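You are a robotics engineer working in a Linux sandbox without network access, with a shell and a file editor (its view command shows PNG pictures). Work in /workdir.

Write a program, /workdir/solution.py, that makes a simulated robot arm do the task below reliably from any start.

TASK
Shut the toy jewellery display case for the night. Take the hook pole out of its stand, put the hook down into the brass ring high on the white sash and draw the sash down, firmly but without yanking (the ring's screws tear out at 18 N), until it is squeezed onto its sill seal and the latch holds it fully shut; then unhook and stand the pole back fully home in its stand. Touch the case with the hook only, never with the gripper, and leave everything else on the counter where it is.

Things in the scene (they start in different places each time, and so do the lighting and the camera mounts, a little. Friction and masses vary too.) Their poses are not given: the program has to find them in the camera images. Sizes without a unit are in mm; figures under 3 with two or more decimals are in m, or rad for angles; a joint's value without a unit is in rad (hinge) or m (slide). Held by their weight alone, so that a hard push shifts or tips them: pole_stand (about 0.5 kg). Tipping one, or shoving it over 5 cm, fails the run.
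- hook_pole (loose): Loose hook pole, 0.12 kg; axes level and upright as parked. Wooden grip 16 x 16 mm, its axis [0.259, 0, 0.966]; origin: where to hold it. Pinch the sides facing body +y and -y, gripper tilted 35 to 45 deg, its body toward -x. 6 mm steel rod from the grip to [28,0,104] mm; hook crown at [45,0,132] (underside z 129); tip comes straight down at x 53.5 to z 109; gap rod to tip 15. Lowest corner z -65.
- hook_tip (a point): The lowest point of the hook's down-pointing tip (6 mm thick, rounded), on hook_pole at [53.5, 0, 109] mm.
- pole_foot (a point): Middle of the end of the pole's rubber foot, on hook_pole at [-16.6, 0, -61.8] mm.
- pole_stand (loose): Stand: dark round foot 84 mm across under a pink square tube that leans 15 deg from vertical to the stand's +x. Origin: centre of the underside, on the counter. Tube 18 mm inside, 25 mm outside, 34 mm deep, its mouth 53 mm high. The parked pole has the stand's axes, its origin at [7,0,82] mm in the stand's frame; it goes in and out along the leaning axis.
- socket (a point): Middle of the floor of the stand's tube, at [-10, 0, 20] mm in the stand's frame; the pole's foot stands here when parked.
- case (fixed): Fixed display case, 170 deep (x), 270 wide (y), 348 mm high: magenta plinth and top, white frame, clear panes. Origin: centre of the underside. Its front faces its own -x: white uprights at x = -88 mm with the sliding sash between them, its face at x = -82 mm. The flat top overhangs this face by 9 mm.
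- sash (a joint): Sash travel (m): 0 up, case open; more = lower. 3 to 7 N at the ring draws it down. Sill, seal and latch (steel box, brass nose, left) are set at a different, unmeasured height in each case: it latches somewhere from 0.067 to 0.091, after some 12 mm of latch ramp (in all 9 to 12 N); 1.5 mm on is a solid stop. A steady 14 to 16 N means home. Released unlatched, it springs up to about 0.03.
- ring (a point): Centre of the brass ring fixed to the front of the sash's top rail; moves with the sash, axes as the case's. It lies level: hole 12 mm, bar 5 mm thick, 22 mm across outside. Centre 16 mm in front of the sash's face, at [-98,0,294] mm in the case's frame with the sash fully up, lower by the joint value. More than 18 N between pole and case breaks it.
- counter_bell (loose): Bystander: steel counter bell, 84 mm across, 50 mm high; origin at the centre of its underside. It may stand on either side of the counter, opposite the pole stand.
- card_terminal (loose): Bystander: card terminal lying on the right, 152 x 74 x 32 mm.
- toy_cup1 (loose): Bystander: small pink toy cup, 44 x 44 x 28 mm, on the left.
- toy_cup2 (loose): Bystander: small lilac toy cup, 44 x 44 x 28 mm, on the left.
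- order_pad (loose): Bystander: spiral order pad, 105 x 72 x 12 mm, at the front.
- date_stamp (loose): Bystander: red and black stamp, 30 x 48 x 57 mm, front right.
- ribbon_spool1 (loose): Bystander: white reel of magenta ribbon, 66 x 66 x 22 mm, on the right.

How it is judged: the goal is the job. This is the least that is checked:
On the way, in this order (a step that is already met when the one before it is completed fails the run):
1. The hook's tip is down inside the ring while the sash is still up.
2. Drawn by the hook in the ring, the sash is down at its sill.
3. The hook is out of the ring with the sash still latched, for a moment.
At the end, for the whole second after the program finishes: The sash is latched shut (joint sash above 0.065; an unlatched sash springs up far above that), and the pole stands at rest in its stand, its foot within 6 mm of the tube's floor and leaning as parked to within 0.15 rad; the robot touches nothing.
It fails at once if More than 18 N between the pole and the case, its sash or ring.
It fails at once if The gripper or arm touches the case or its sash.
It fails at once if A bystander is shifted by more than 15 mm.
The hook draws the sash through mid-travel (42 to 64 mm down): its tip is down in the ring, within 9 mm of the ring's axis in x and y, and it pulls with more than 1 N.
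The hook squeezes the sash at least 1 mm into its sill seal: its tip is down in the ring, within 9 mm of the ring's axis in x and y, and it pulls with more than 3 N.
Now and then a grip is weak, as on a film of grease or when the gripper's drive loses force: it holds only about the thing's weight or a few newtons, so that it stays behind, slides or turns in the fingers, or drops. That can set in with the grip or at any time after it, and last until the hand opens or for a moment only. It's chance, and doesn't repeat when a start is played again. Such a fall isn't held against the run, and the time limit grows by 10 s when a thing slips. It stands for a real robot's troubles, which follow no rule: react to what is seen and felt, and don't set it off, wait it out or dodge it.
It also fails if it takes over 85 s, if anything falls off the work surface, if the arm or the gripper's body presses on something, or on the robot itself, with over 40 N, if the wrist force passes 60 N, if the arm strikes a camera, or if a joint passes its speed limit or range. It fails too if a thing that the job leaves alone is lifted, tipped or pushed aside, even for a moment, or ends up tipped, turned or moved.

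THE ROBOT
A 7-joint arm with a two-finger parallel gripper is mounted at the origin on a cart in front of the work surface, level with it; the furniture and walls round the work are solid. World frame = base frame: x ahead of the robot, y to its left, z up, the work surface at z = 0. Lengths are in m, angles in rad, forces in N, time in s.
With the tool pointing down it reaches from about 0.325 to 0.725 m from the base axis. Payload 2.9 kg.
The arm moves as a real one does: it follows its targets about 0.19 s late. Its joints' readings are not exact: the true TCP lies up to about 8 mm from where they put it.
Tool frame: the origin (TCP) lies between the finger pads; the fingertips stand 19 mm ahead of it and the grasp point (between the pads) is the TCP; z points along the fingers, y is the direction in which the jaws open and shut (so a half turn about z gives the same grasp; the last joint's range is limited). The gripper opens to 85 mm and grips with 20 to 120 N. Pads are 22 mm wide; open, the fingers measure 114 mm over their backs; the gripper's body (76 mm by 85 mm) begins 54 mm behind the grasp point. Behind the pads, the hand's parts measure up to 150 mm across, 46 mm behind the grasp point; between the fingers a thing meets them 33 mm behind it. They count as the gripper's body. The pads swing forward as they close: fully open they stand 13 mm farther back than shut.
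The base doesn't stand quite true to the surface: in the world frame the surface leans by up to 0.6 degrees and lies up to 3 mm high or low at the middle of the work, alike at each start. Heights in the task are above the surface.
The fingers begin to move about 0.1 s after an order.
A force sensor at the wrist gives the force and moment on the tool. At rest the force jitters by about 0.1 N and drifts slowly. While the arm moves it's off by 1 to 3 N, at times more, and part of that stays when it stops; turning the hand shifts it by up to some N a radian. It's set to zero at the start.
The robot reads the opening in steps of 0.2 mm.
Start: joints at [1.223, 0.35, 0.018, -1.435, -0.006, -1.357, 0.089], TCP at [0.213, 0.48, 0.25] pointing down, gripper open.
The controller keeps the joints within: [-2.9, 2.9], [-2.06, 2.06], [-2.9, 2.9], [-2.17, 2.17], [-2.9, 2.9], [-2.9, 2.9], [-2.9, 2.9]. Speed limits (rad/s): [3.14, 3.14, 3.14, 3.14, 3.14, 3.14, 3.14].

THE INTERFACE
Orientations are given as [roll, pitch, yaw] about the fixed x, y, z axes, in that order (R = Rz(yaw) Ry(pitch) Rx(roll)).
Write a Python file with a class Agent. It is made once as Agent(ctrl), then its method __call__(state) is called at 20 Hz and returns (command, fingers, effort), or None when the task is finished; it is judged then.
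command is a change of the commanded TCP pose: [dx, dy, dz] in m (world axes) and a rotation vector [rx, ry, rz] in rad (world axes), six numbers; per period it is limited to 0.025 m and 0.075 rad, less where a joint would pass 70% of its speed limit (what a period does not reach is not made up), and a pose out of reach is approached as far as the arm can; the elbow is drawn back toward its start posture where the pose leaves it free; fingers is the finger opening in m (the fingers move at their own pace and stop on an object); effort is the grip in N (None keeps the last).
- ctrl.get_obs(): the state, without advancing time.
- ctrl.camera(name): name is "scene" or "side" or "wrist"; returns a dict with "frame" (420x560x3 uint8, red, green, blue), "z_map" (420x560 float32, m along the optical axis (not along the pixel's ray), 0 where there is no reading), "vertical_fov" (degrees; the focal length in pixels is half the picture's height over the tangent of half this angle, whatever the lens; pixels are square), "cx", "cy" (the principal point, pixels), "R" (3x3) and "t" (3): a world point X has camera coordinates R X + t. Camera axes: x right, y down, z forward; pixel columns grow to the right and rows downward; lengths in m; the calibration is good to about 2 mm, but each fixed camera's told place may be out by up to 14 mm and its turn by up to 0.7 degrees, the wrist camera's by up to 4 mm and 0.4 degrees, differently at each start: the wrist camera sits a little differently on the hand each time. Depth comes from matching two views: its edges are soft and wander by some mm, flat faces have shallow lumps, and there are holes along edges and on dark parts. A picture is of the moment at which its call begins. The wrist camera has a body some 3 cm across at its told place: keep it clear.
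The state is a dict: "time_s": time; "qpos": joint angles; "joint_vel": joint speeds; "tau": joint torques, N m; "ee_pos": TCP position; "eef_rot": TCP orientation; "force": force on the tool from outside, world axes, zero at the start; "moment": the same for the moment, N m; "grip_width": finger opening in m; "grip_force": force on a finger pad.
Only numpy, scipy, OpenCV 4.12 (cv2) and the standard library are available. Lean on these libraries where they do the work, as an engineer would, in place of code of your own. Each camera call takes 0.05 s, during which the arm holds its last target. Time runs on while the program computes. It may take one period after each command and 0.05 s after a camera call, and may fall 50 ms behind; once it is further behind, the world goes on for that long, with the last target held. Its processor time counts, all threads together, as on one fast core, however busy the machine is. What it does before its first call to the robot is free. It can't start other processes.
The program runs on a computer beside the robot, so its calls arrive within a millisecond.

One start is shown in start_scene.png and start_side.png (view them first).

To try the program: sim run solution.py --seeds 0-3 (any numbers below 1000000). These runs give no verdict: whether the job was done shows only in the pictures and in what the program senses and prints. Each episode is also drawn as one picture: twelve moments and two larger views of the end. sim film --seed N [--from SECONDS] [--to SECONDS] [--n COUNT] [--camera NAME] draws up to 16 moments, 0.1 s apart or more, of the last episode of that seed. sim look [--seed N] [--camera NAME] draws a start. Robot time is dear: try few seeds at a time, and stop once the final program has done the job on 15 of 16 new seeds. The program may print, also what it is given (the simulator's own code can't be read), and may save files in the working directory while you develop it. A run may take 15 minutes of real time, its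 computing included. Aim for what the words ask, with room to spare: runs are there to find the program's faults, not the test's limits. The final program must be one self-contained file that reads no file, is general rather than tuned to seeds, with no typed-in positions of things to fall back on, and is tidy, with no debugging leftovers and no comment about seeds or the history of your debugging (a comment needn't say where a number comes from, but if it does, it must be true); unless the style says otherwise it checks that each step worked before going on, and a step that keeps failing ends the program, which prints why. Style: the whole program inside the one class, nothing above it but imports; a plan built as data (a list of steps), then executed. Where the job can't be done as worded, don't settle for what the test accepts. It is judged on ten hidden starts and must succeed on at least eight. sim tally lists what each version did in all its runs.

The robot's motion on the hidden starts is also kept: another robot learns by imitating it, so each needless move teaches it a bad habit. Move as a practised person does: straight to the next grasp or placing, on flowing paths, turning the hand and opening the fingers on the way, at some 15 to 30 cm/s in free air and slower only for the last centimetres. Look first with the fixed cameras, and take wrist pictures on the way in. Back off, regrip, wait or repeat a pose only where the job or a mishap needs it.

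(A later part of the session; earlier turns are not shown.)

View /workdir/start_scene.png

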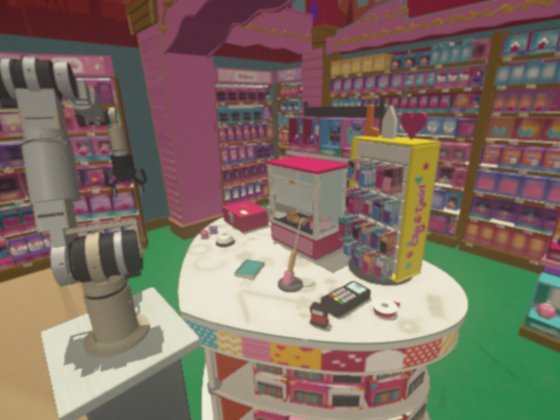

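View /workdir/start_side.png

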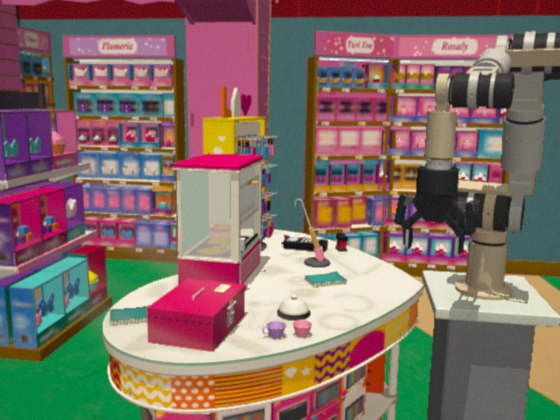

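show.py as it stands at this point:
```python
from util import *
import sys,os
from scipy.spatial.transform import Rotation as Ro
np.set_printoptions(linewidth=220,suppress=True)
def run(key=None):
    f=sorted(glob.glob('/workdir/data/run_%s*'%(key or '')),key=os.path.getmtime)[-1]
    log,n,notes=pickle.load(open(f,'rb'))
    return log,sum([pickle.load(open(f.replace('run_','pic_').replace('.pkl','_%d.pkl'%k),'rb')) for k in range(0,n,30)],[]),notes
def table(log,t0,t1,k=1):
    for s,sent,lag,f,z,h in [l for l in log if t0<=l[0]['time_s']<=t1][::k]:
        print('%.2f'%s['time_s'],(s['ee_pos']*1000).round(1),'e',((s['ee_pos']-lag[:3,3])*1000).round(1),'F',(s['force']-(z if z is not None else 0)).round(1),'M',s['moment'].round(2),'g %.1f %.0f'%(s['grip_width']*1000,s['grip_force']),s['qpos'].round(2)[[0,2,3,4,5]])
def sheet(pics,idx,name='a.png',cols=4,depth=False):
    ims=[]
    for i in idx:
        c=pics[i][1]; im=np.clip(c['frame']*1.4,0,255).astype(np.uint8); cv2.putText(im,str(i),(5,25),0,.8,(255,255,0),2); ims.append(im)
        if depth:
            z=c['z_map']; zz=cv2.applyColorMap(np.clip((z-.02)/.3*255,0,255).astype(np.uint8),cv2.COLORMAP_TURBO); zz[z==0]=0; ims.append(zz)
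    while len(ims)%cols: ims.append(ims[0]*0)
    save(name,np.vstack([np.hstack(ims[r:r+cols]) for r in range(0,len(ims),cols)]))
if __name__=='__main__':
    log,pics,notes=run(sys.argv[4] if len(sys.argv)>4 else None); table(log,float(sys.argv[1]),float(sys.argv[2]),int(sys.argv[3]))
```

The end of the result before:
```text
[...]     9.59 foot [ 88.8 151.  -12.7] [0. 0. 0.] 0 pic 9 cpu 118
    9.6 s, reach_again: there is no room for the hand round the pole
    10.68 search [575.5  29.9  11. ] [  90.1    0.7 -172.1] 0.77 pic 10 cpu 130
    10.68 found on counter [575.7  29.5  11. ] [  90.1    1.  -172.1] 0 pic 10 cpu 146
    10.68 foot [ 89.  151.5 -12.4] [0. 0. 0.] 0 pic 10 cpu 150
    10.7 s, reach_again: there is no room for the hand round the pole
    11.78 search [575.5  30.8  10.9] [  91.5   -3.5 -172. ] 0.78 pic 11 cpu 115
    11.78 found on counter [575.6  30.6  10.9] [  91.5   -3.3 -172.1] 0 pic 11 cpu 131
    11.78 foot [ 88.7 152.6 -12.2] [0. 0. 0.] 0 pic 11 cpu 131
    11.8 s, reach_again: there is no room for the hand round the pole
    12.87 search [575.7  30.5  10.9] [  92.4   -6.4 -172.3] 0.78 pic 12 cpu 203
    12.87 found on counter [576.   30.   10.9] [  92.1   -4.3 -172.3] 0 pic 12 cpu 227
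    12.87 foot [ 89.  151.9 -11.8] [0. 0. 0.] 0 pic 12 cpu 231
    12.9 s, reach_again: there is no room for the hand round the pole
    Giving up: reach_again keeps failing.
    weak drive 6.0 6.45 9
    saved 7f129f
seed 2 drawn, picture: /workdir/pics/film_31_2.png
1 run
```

```bash
cd /workdir; python3 plot.py cf4a 2046; python3 show.py 11.4 13 1 cf4a; python3 show.py 15.2 21.3 2 cf4a; sim film --seed 10 --from 11.5 --to 17.5 --n 12 --camera wrist
```

View /workdir/a.png

View /workdir/pics/film_31_2.png

```text
cf4a max qv 1.3275479210086825 joint 7 t 6.55 q4min -2.0348272494127624 q6max 0.22657020504955744
2046 max qv 0.9006167768679023 joint 7 t 1.45 q4min -1.9978673252820254 q6max -0.07668465678738846
11.40 [600.3  36.3 109.2] e [-0.7 -0.2 -0.5] F [ 2.  -0.   8.8] M [-0.07 -0.79  0.01] g 14.7 99 [ 0.52 -0.37 -1.94 -0.15 -0.15]
11.45 [600.2  36.2 108.8] e [-0.8 -0.2 -0.6] F [ 2.4 -0.1  8.7] M [-0.08 -0.82  0.  ] g 14.7 99 [ 0.52 -0.37 -1.94 -0.15 -0.15]
11.50 [600.2  36.1 108.4] e [-0.9 -0.3 -0.8] F [ 2.6 -0.3  9.3] M [-0.08 -0.85  0.01] g 14.7 99 [ 0.52 -0.37 -1.94 -0.15 -0.15]
11.55 [600.1  36.  107.9] e [-1.  -0.4 -1. ] F [3.  0.2 9.4] M [-0.08 -0.88  0.01] g 14.7 99 [ 0.52 -0.37 -1.94 -0.14 -0.15]
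11.60 [600.   35.9 107.4] e [-1.2 -0.5 -1.1] F [ 3.3 -0.2  9.6] M [-0.09 -0.91  0.02] g 14.7 99 [ 0.52 -0.37 -1.94 -0.14 -0.15]
11.65 [600.1  35.9 107.1] e [-1.1 -0.5 -1.1] F [ 2.8 -0.1  9.6] M [-0.09 -0.91  0.02] g 14.7 99 [ 0.52 -0.37 -1.94 -0.13 -0.15]
11.70 [598.8  35.6 105.6] e [-2.6 -0.8 -2.2] F [2.1 0.5 2.7] M [0.09 0.15 0.06] g 16.1 0 [ 0.52 -0.37 -1.94 -0.13 -0.15]
11.75 [598.2  35.7 103.8] e [-3.4 -0.7 -3.4] F [2.  0.9 1.4] M [0.07 0.25 0.03] g 16.1 0 [ 0.52 -0.37 -1.94 -0.13 -0.15]
11.85 [597.5  36.  102.5] e [-4.3 -0.4 -4.4] F [-0.1  0.1  1.2] M [0.03 0.38 0.01] g 16.1 0 [ 0.52 -0.37 -1.94 -0.12 -0.15]
11.90 [597.5  35.7 102.2] e [-4.3 -0.7 -4.4] F [-0.3  0.1  0.9] M [ 0.02  0.42 -0.01] g 16.1 0 [ 0.52 -0.37 -1.94 -0.12 -0.15]
11.95 [598.1  35.6 102.4] e [-3.8 -0.8 -3.8] F [0.2 0.2 1.3] M [ 0.03  0.36 -0.  ] g 16.1 0 [ 0.52 -0.38 -1.94 -0.12 -0.15]
12.00 [598.6  35.5 102.4] e [-3.3 -0.9 -3.3] F [ 0.1 -0.1  1. ] M [ 0.03  0.39 -0.01] g 16.1 0 [ 0.52 -0.38 -1.94 -0.11 -0.15]
12.05 [599.2  35.7 102.4] e [-2.7 -0.7 -2.8] F [0.3 0.4 1. ] M [0.03 0.37 0.  ] g 16.1 0 [ 0.52 -0.38 -1.94 -0.11 -0.15]
12.10 [599.6  35.9 102.3] e [-2.3 -0.5 -2.4] F [0.4 0.2 1.2] M [0.03 0.38 0.  ] g 16.1 0 [ 0.52 -0.38 -1.94 -0.11 -0.15]
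12.15 [600.   36.  102.1] e [-1.9 -0.4 -2.1] F [0.5 0.2 1.3] M [0.03 0.39 0.  ] g 16.1 0 [ 0.52 -0.38 -1.94 -0.1  -0.15]
12.20 [600.2  36.1 101.7] e [-1.7 -0.3 -1.9] F [ 0.3 -0.   1.4] M [ 0.03  0.38 -0.01] g 16.1 0 [ 0.52 -0.38 -1.94 -0.1  -0.14]
12.25 [600.4  36.1 101.3] e [-1.5 -0.3 -1.7] F [ 0.1 -0.   1.4] M [0.03 0.38 0.  ] g 16.1 0 [ 0.52 -0.38 -1.94 -0.1  -0.14]
12.30 [600.6  36.2 100.9] e [-1.3 -0.2 -0.9] F [ 0.2 -0.2  0.9] M [0.04 0.37 0.01] g 16.1 0 [ 0.52 -0.38 -1.94 -0.09 -0.14]
12.40 [600.7  36.2  99.9] e [-1.1 -0.2 -1.5] F [ 0.3 -0.2  1.4] M [0.03 0.39 0.01] g 16.1 0 [ 0.53 -0.38 -1.94 -0.09 -0.14]
12.45 [600.8  36.3  99.8] e [-1.1 -0.1 -1.4] F [ 0.1 -0.3  1.2] M [0.03 0.42 0.02] g 16.1 0 [ 0.53 -0.38 -1.93 -0.09 -0.14]
12.50 [601.1  36.3 100.3] e [-0.7 -0.1 -1. ] F [ 0.1 -0.1  1.6] M [0.03 0.38 0.  ] g 22.1 0 [ 0.53 -0.38 -1.93 -0.08 -0.14]
12.55 [601.4  36.5 100.7] e [-0.4  0.  -1. ] F [-0.1 -0.1  1.3] M [0.03 0.39 0.  ] g 29.6 0 [ 0.53 -0.38 -1.93 -0.08 -0.14]
12.60 [601.7  36.6 101. ] e [-0.2  0.2 -1.1] F [0.1 0.3 1.4] M [0.03 0.38 0.  ] g 37.1 0 [ 0.53 -0.38 -1.93 -0.08 -0.14]
12.65 [601.9  36.6 101.3] e [-0.   0.2 -1.4] F [0.3 0.1 1.3] M [ 0.04  0.36 -0.  ] g 44.5 0 [ 0.53 -0.39 -1.93 -0.08 -0.14]
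12.70 [601.5  36.5 101.2] e [-0.2  0.1 -2. ] F [ 0.4 -0.   1.3] M [0.04 0.38 0.01] g 52.0 0 [ 0.53 -0.39 -1.93 -0.08 -0.14]
12.75 [600.9  36.3 101.1] e [-0.7 -0.1 -3. ] F [ 0.5 -0.1  1.4] M [0.02 0.38 0.01] g 59.0 0 [ 0.53 -0.39 -1.93 -0.07 -0.15]
12.80 [599.8  36.2 101.9] e [-1.3 -0.3 -3.8] F [0.7 0.2 0.4] M [0.03 0.42 0.  ] g 60.0 0 [ 0.53 -0.39 -1.93 -0.07 -0.15]
12.85 [598.9  36.2 104.8] e [-1.4 -0.4 -3.4] F [ 0.6 -0.5  0.6] M [0.04 0.4  0.01] g 60.0 0 [ 0.54 -0.39 -1.93 -0.07 -0.16]
12.90 [597.8  36.3 109.7] e [-1.2 -0.4 -2.4] F [0.8 0.5 0.8] M [ 0.03  0.4  -0.01] g 60.0 0 [ 0.54 -0.4  -1.93 -0.07 -0.17]
12.95 [596.5  36.6 115.8] e [-0.8 -0.2 -1.3] F [ 1.  -0.   1.3] M [0.03 0.38 0.01] g 60.0 0 [ 0.55 -0.41 -1.93 -0.07 -0.18]
13.00 [594.9  37.  122.7] e [-0.5 -0.  -0.5] F [0.8 0.2 0.8] M [ 0.03  0.37 -0.  ] g 60.0 0 [ 0.56 -0.41 -1.93 -0.07 -0.19]
15.20 [631.4  31.8 122.3] e [-0.  -5.7  0.3] F [0.3 0.8 1.2] M [0.1  0.53 0.02] g 44.9 0 [ 0.83 -0.72 -1.96  0.16  0.22]
15.30 [633.1  33.9 119.1] e [ 0.2 -3.5  0.1] F [-0.1  0.3  0.8] M [0.09 0.52 0.01] g 44.9 0 [ 0.82 -0.7  -1.96  0.18  0.22]
15.40 [634.1  35.2 116.6] e [ 0.1 -2.  -0.1] F [0.2 0.2 0.9] M [0.09 0.51 0.01] g 31.7 0 [ 0.82 -0.69 -1.96  0.19  0.23]
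15.50 [634.8  36.3 115. ] e [ 0.  -0.7 -0.1] F [0.4 0.3 1. ] M [0.08 0.51 0.  ] g 26.1 0 [ 0.81 -0.68 -1.95  0.2   0.23]
15.60 [635.   37.1 113.5] e [-0.2  0.1 -0.9] F [ 0.2 -0.1  1.1] M [0.09 0.51 0.  ] g 26.1 0 [ 0.81 -0.68 -1.95  0.21  0.23]
15.70 [635.   37.6 112.3] e [-0.1  0.6 -1.8] F [ 0.1 -0.1  1.1] M [ 0.09  0.5  -0.01] g 19.3 0 [ 0.81 -0.67 -1.95  0.22  0.23]
15.80 [635.2  37.9 112.2] e [-0.   0.9 -2. ] F [ 0.3 -0.1  0.7] M [ 0.08  0.53 -0.01] g 15.5 22 [ 0.8  -0.67 -1.95  0.23  0.23]
15.90 [635.6  38.3 113.5] e [ 0.4  1.3 -0.7] F [-0.1 -0.3  1. ] M [0.1  0.51 0.02] g 13.5 99 [ 0.8  -0.67 -1.95  0.24  0.23]
16.00 [635.1  38.5 114. ] e [ 0.3  1.4 -0.2] F [ 0.2 -0.1  1.5] M [ 0.06  0.52 -0.  ] g 13.5 99 [ 0.8  -0.66 -1.95  0.25  0.22]
16.10 [633.6  38.7 114.1] e [ 0.1  1.4 -0. ] F [0.6 0.2 2. ] M [ 0.01  0.4  -0.04] g 13.5 99 [ 0.79 -0.66 -1.95  0.25  0.2 ]
16.20 [630.7  38.8 114.4] e [0.1 1.1 0.4] F [ 0.2 -0.6  2.6] M [0.08 0.25 0.07] g 13.5 99 [ 0.78 -0.65 -1.94  0.25  0.17]
16.30 [627.   39.2 114.9] e [0.6 1.  0.8] F [-0.   0.2  3.3] M [0.04 0.12 0.05] g 13.5 99 [ 0.77 -0.63 -1.94  0.23  0.13]
16.40 [622.8  39.5 115.6] e [1.1 1.  1. ] F [-0.1  0.6  4.2] M [-0.01  0.01  0.04] g 13.5 100 [ 0.75 -0.61 -1.93  0.22  0.08]
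16.50 [618.1  39.7 116.6] e [1.3 0.9 1.2] F [0.2 0.6 4.7] M [-0.04 -0.1   0.02] g 13.5 100 [ 0.73 -0.6  -1.93  0.2   0.03]
16.60 [613.3  39.8 117.7] e [1.4 0.9 1.2] F [-0.3  0.6  5.4] M [-0.04 -0.17  0.05] g 13.5 100 [ 0.71 -0.58 -1.92  0.18 -0.03]
16.70 [608.4  39.8 118.8] e [1.3 0.8 1. ] F [-0.4  0.7  5.7] M [-0.03 -0.18  0.01] g 13.5 100 [ 0.69 -0.55 -1.91  0.17 -0.09]
16.80 [603.6  39.6 120.1] e [1.3 0.7 0.9] F [0.6 1.2 5.4] M [-0.07 -0.2   0.01] g 13.5 100 [ 0.66 -0.53 -1.9   0.15 -0.14]
16.90 [599.1  39.4 121.7] e [1.3 0.5 0.9] F [0.2 0.3 4.9] M [-0.03 -0.19  0.01] g 13.5 100 [ 0.64 -0.51 -1.89  0.14 -0.2 ]
17.00 [595.3  39.1 123.2] e [1.1 0.3 0.8] F [ 0.7 -0.2  3.7] M [-0.   -0.1   0.02] g 13.5 100 [ 0.62 -0.49 -1.88  0.13 -0.24]
17.10 [592.5  38.8 124.3] e [0.7 0.1 0.4] F [ 1.2 -0.3  3.4] M [ 0.   -0.01  0.02] g 13.5 99 [ 0.61 -0.48 -1.87  0.12 -0.27]
17.20 [590.7  38.7 125.1] e [ 0.  -0.  -0.3] F [ 1.4 -0.1  2.8] M [0.03 0.05 0.02] g 13.5 99 [ 0.6  -0.47 -1.87  0.11 -0.28]
17.30 [589.7  38.6 125.6] e [-0.5 -0.  -0.8] F [ 0.9 -0.1  1.9] M [0.05 0.17 0.02] g 13.5 99 [ 0.6  -0.47 -1.87  0.1  -0.29]
17.45 [589.6  38.9 126.4] e [-0.4  0.3 -0.7] F [ 0.2  0.3 -2.3] M [-0.03  0.28 -0.04] g 13.5 99 [ 0.6  -0.47 -1.87  0.1  -0.29]
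17.55 [589.9  38.9 126.6] e [-0.1  0.3 -0.2] F [-0.1  0.3 -2.4] M [-0.04  0.27 -0.04] g 13.5 99 [ 0.6  -0.47 -1.87  0.09 -0.29]
17.65 [590.3  38.9 126.4] e [0.3 0.3 0.6] F [-0.6 -0.2 -2.5] M [-0.    0.29 -0.04] g 13.5 99 [ 0.6  -0.46 -1.87  0.09 -0.29]
17.75 [591.   39.1 126.2] e [1.  0.5 1.8] F [ 0.2 -0.6 -1. ] M [ 0.01  0.11 -0.03] g 13.5 99 [ 0.59 -0.46 -1.87  0.08 -0.28]
17.85 [591.6  38.9 125.8] e [1.6 0.3 3. ] F [0.9 0.1 1. ] M [-0.03 -0.24 -0.03] g 13.5 100 [ 0.59 -0.46 -1.88  0.08 -0.28]
17.95 [591.6  38.9 125. ] e [1.7 0.3 4.6] F [ 1.4 -0.6  2. ] M [-0.04 -0.32 -0.01] g 13.5 99 [ 0.59 -0.45 -1.88  0.08 -0.27]
18.10 [591.6  38.9 122.3] e [1.6 0.3 3.3] F [ 1.4 -0.   2.3] M [-0.07 -0.39 -0.04] g 13.5 100 [ 0.58 -0.45 -1.88  0.08 -0.27]
18.20 [590.9  38.7 119.7] e [0.9 0.2 2. ] F [ 2.4 -0.8  2.2] M [-0.04 -0.39 -0.01] g 13.5 99 [ 0.58 -0.45 -1.88  0.07 -0.26]
18.30 [590.6  38.6 117.4] e [0.4 0.  1.1] F [ 2.3 -0.3  2.3] M [-0.04 -0.41  0.  ] g 13.5 99 [ 0.58 -0.44 -1.89  0.07 -0.26]
18.40 [590.9  38.5 115.8] e [ 0.6 -0.   1. ] F [ 2.7 -0.   4.7] M [-0.1  -0.75 -0.02] g 13.5 100 [ 0.58 -0.44 -1.89  0.07 -0.25]
18.50 [591.4  38.5 114.6] e [ 0.9 -0.1  2.2] F [ 2.  -0.6  5. ] M [-0.07 -0.82 -0.01] g 13.5 100 [ 0.57 -0.44 -1.89  0.07 -0.25]
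18.65 [591.8  38.4 112.7] e [ 1.1 -0.1  1.7] F [ 1.5 -0.2  5.8] M [-0.12 -0.93 -0.03] g 13.5 100 [ 0.57 -0.43 -1.89  0.07 -0.24]
18.75 [592.   38.4 111.6] e [ 1.3 -0.1  1.8] F [ 1.3 -0.3  6. ] M [-0.09 -0.99 -0.01] g 13.5 100 [ 0.57 -0.43 -1.89  0.07 -0.24]
18.85 [592.3  38.4 110.3] e [ 1.4 -0.1  1.9] F [ 1.2 -0.3  6.7] M [-0.12 -1.04 -0.02] g 13.5 100 [ 0.57 -0.43 -1.89  0.07 -0.24]
18.95 [592.5  38.4 108.9] e [ 1.6 -0.1  2.1] F [ 0.9 -0.2  7.5] M [-0.14 -1.13 -0.04] g 13.5 100 [ 0.57 -0.43 -1.89  0.06 -0.23]
19.05 [591.4  38.4 106.3] e [ 0.4 -0.1  1.5] F [1.  0.3 3.4] M [-0.06 -0.53  0.01] g 13.5 100 [ 0.56 -0.43 -1.9   0.06 -0.23]
19.20 [590.8  38.2 104.2] e [-0.2 -0.2  0.2] F [ 1.2 -0.3  2.7] M [-0.07 -0.48 -0.05] g 13.5 100 [ 0.56 -0.42 -1.9   0.06 -0.23]
19.30 [591.4  38.2 103.9] e [ 0.3 -0.2  0.7] F [ 1.1 -0.3  5. ] M [-0.08 -0.74 -0.04] g 13.5 100 [ 0.56 -0.42 -1.9   0.06 -0.23]
19.40 [592.   38.2 103.4] e [ 0.9 -0.2  1.2] F [ 1.  -0.3  6.4] M [-0.12 -0.92 -0.06] g 13.5 100 [ 0.56 -0.42 -1.9   0.06 -0.22]
19.50 [592.3  38.2 102.6] e [ 1.1 -0.2  1.5] F [ 1.  -0.6  6.9] M [-0.11 -1.02 -0.03] g 13.5 100 [ 0.56 -0.42 -1.9   0.06 -0.22]
19.60 [592.6  38.2 101.9] e [ 1.4 -0.2  2.3] F [ 0.9 -0.5  7.8] M [-0.12 -1.17 -0.06] g 13.5 100 [ 0.56 -0.42 -1.9   0.06 -0.22]
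19.75 [593.3  38.2 101.6] e [ 2.1 -0.2  2.7] F [ 0.4 -0.5  9.4] M [-0.15 -1.44 -0.04] g 13.5 101 [ 0.56 -0.42 -1.9   0.06 -0.21]
19.85 [593.7  38.2 101.4] e [ 2.5 -0.2  3.1] F [ 0.3 -0.7 11.1] M [-0.15 -1.57 -0.05] g 13.5 101 [ 0.55 -0.42 -1.9   0.06 -0.21]
19.95 [594.1  38.1 101.2] e [ 2.8 -0.2  3.5] F [ 0.1 -0.6 11.7] M [-0.21 -1.71 -0.1 ] g 13.5 101 [ 0.55 -0.42 -1.9   0.06 -0.21]
20.05 [594.3  37.9 101.1] e [ 3.1 -0.4  3.8] F [-0.3 -1.1 12. ] M [-0.16 -1.75 -0.09] g 13.5 101 [ 0.55 -0.41 -1.9   0.05 -0.21]
20.15 [594.5  37.7 101. ] e [ 3.2 -0.6  4. ] F [-0.2 -0.4 12.4] M [-0.24 -1.81 -0.13] g 13.5 101 [ 0.55 -0.41 -1.9   0.05 -0.21]
20.25 [594.7  37.5 100.9] e [ 3.4 -0.8  4.2] F [-0.4 -1.  13.2] M [-0.21 -1.84 -0.13] g 13.5 101 [ 0.55 -0.41 -1.9   0.05 -0.2 ]
20.35 [594.9  37.5 100.9] e [ 3.6 -0.8  4.4] F [-0.4 -0.7 13.3] M [-0.24 -1.92 -0.14] g 13.5 101 [ 0.55 -0.41 -1.9   0.05 -0.2 ]
20.45 [595.   37.5 100.8] e [ 3.7 -0.8  4.6] F [-0.6 -1.  13.9] M [-0.22 -1.95 -0.13] g 13.5 101 [ 0.55 -0.41 -1.9   0.05 -0.2 ]
20.55 [595.   37.5 100.8] e [ 3.8 -0.8  4.6] F [-0.4 -0.8 14.2] M [-0.23 -1.97 -0.13] g 13.5 101 [ 0.55 -0.41 -1.9   0.05 -0.2 ]
20.65 [595.1  37.5 100.8] e [ 3.8 -0.8  4.7] F [-0.6 -0.7 14.1] M [-0.24 -2.   -0.12] g 13.5 102 [ 0.55 -0.41 -1.9   0.05 -0.2 ]
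20.75 [595.1  37.5 100.7] e [ 3.9 -0.8  4.6] F [-0.5 -0.9 14.1] M [-0.21 -2.   -0.12] g 13.5 101 [ 0.55 -0.41 -1.9   0.05 -0.2 ]
20.85 [595.1  37.4 100.7] e [ 3.9 -0.8  3.7] F [-0.7 -0.6 13.9] M [-0.25 -1.97 -0.14] g 13.5 101 [ 0.55 -0.41 -1.9   0.05 -0.2 ]
20.95 [594.6  37.2 100.9] e [ 3.4 -1.   1.4] F [ 0.3 -0.8 14.2] M [-0.2  -2.09 -0.07] g 13.5 101 [ 0.55 -0.41 -1.9   0.04 -0.21]
21.05 [592.5  37.4 101.7] e [ 1.3 -0.9 -1.3] F [ 2.2 -0.4 11.1] M [-0.18 -1.66 -0.06] g 13.5 101 [ 0.55 -0.41 -1.9   0.04 -0.22]
21.15 [589.9  37.3 103. ] e [-1.3 -0.9 -4.1] F [ 3.4 -0.1  5. ] M [-0.09 -0.86  0.  ] g 13.5 100 [ 0.55 -0.41 -1.9   0.04 -0.23]
21.25 [588.   38.  104.8] e [-3.3 -0.2 -6.2] F [ 3.3 -0.3  1.8] M [-0.06 -0.4   0.01] g 13.5 99 [ 0.56 -0.41 -1.9   0.04 -0.24]
picture: /workdir/pics/part_0_10.png
```

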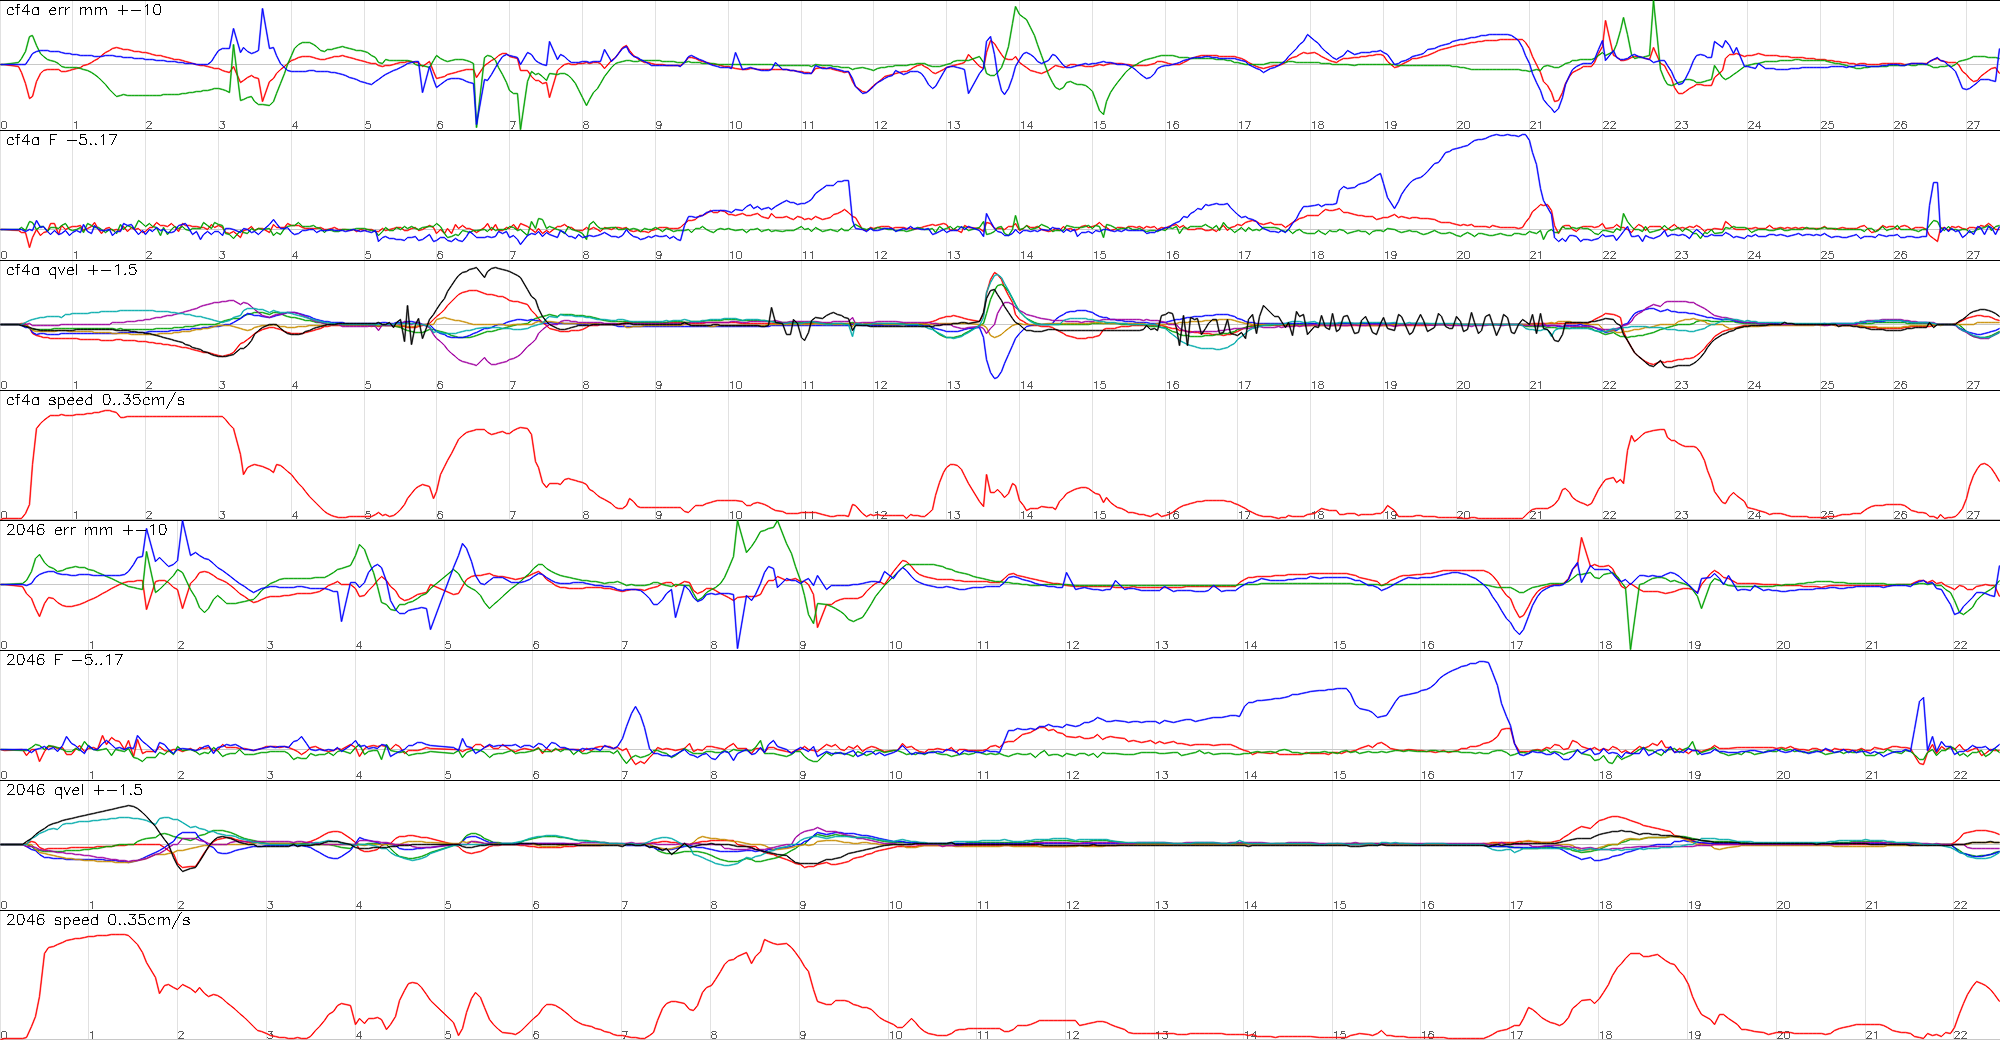

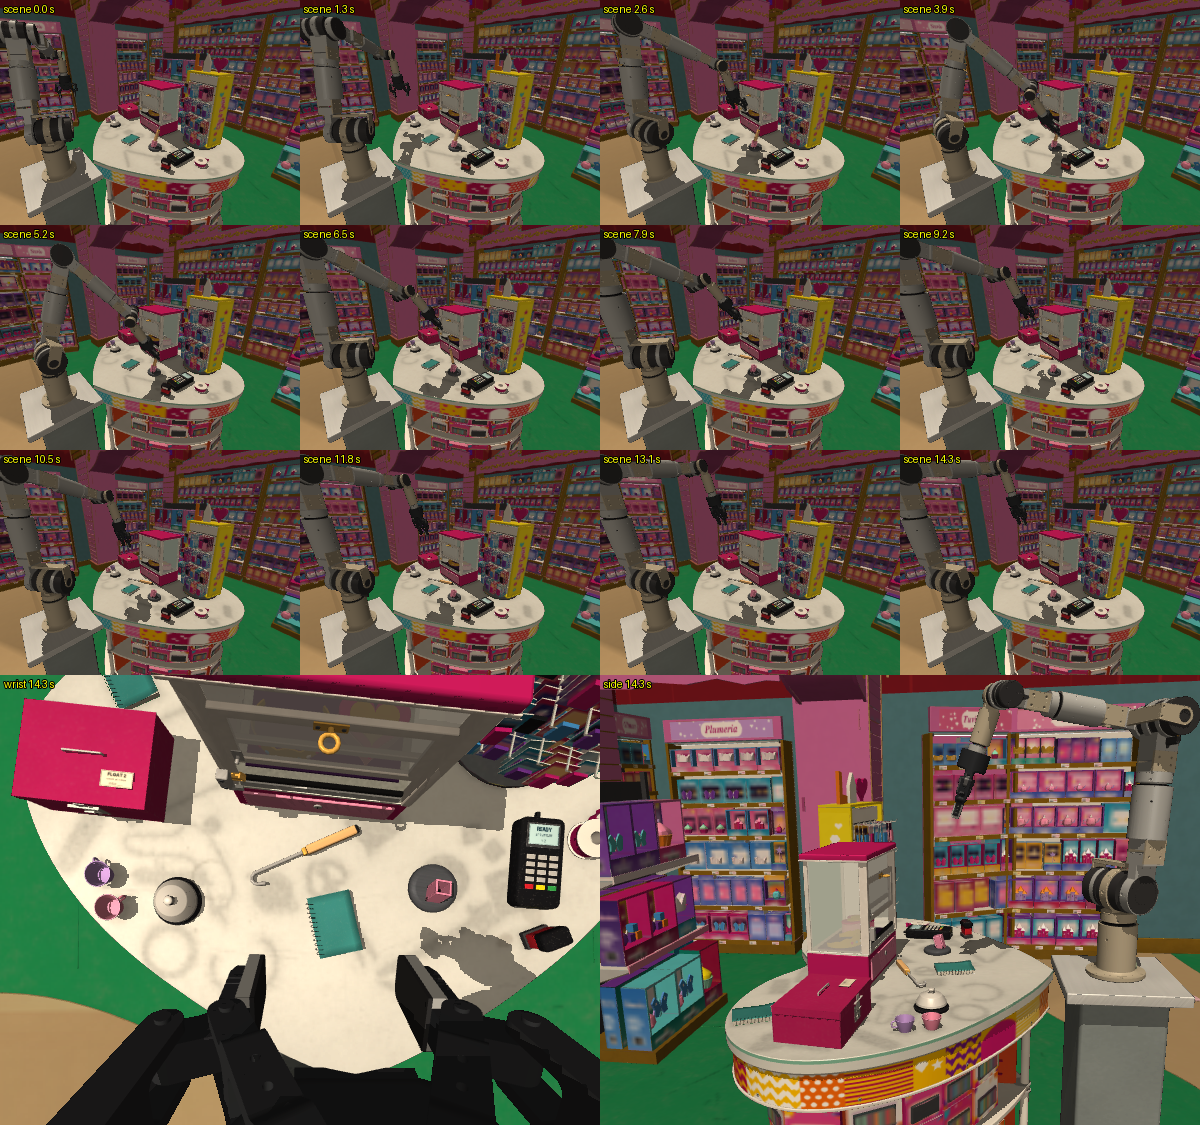

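```bash
cd /workdir; python3 - <<'E'
from show import *
log,pics,notes=run('cf4a')
im=np.full((600,1800,3),255,np.uint8)
for j,k in enumerate((3,16,17)):
    n,c,st=pics[k]; R=Ro.from_euler('xyz',st['eef_rot']).as_matrix(); P=((cloud(c)-st['ee_pos'])@R*1000).reshape(-1,3); z=c['z_map']
    ok=((z>0)&(z<.17)&(cv2.morphologyEx(z,cv2.MORPH_GRADIENT,np.ones((3,3)))<.005)).ravel()&(P[:,0]<25)
    for g in range(-90,91,10): cv2.line(im,(j*600+300+g*3,0),(j*600+300+g*3,600),(200,200,255) if g%50==0 else (235,235,235)); cv2.line(im,(j*600,150-g*3),(j*600+600,150-g*3),(200,200,255) if g%50==0 else (235,235,235))
    for p in P[ok][::2]: cv2.circle(im,(int(j*600+300+p[1]*3),int(150-p[2]*3)),0,(0,0,0))
    cv2.putText(im,'%.0f'%(st['grip_width']*1000),(j*600+10,30),0,1,(0,0,0))
save('a.png',im)
E
```

View /workdir/a.png

View /workdir/pics/part_0_10.png

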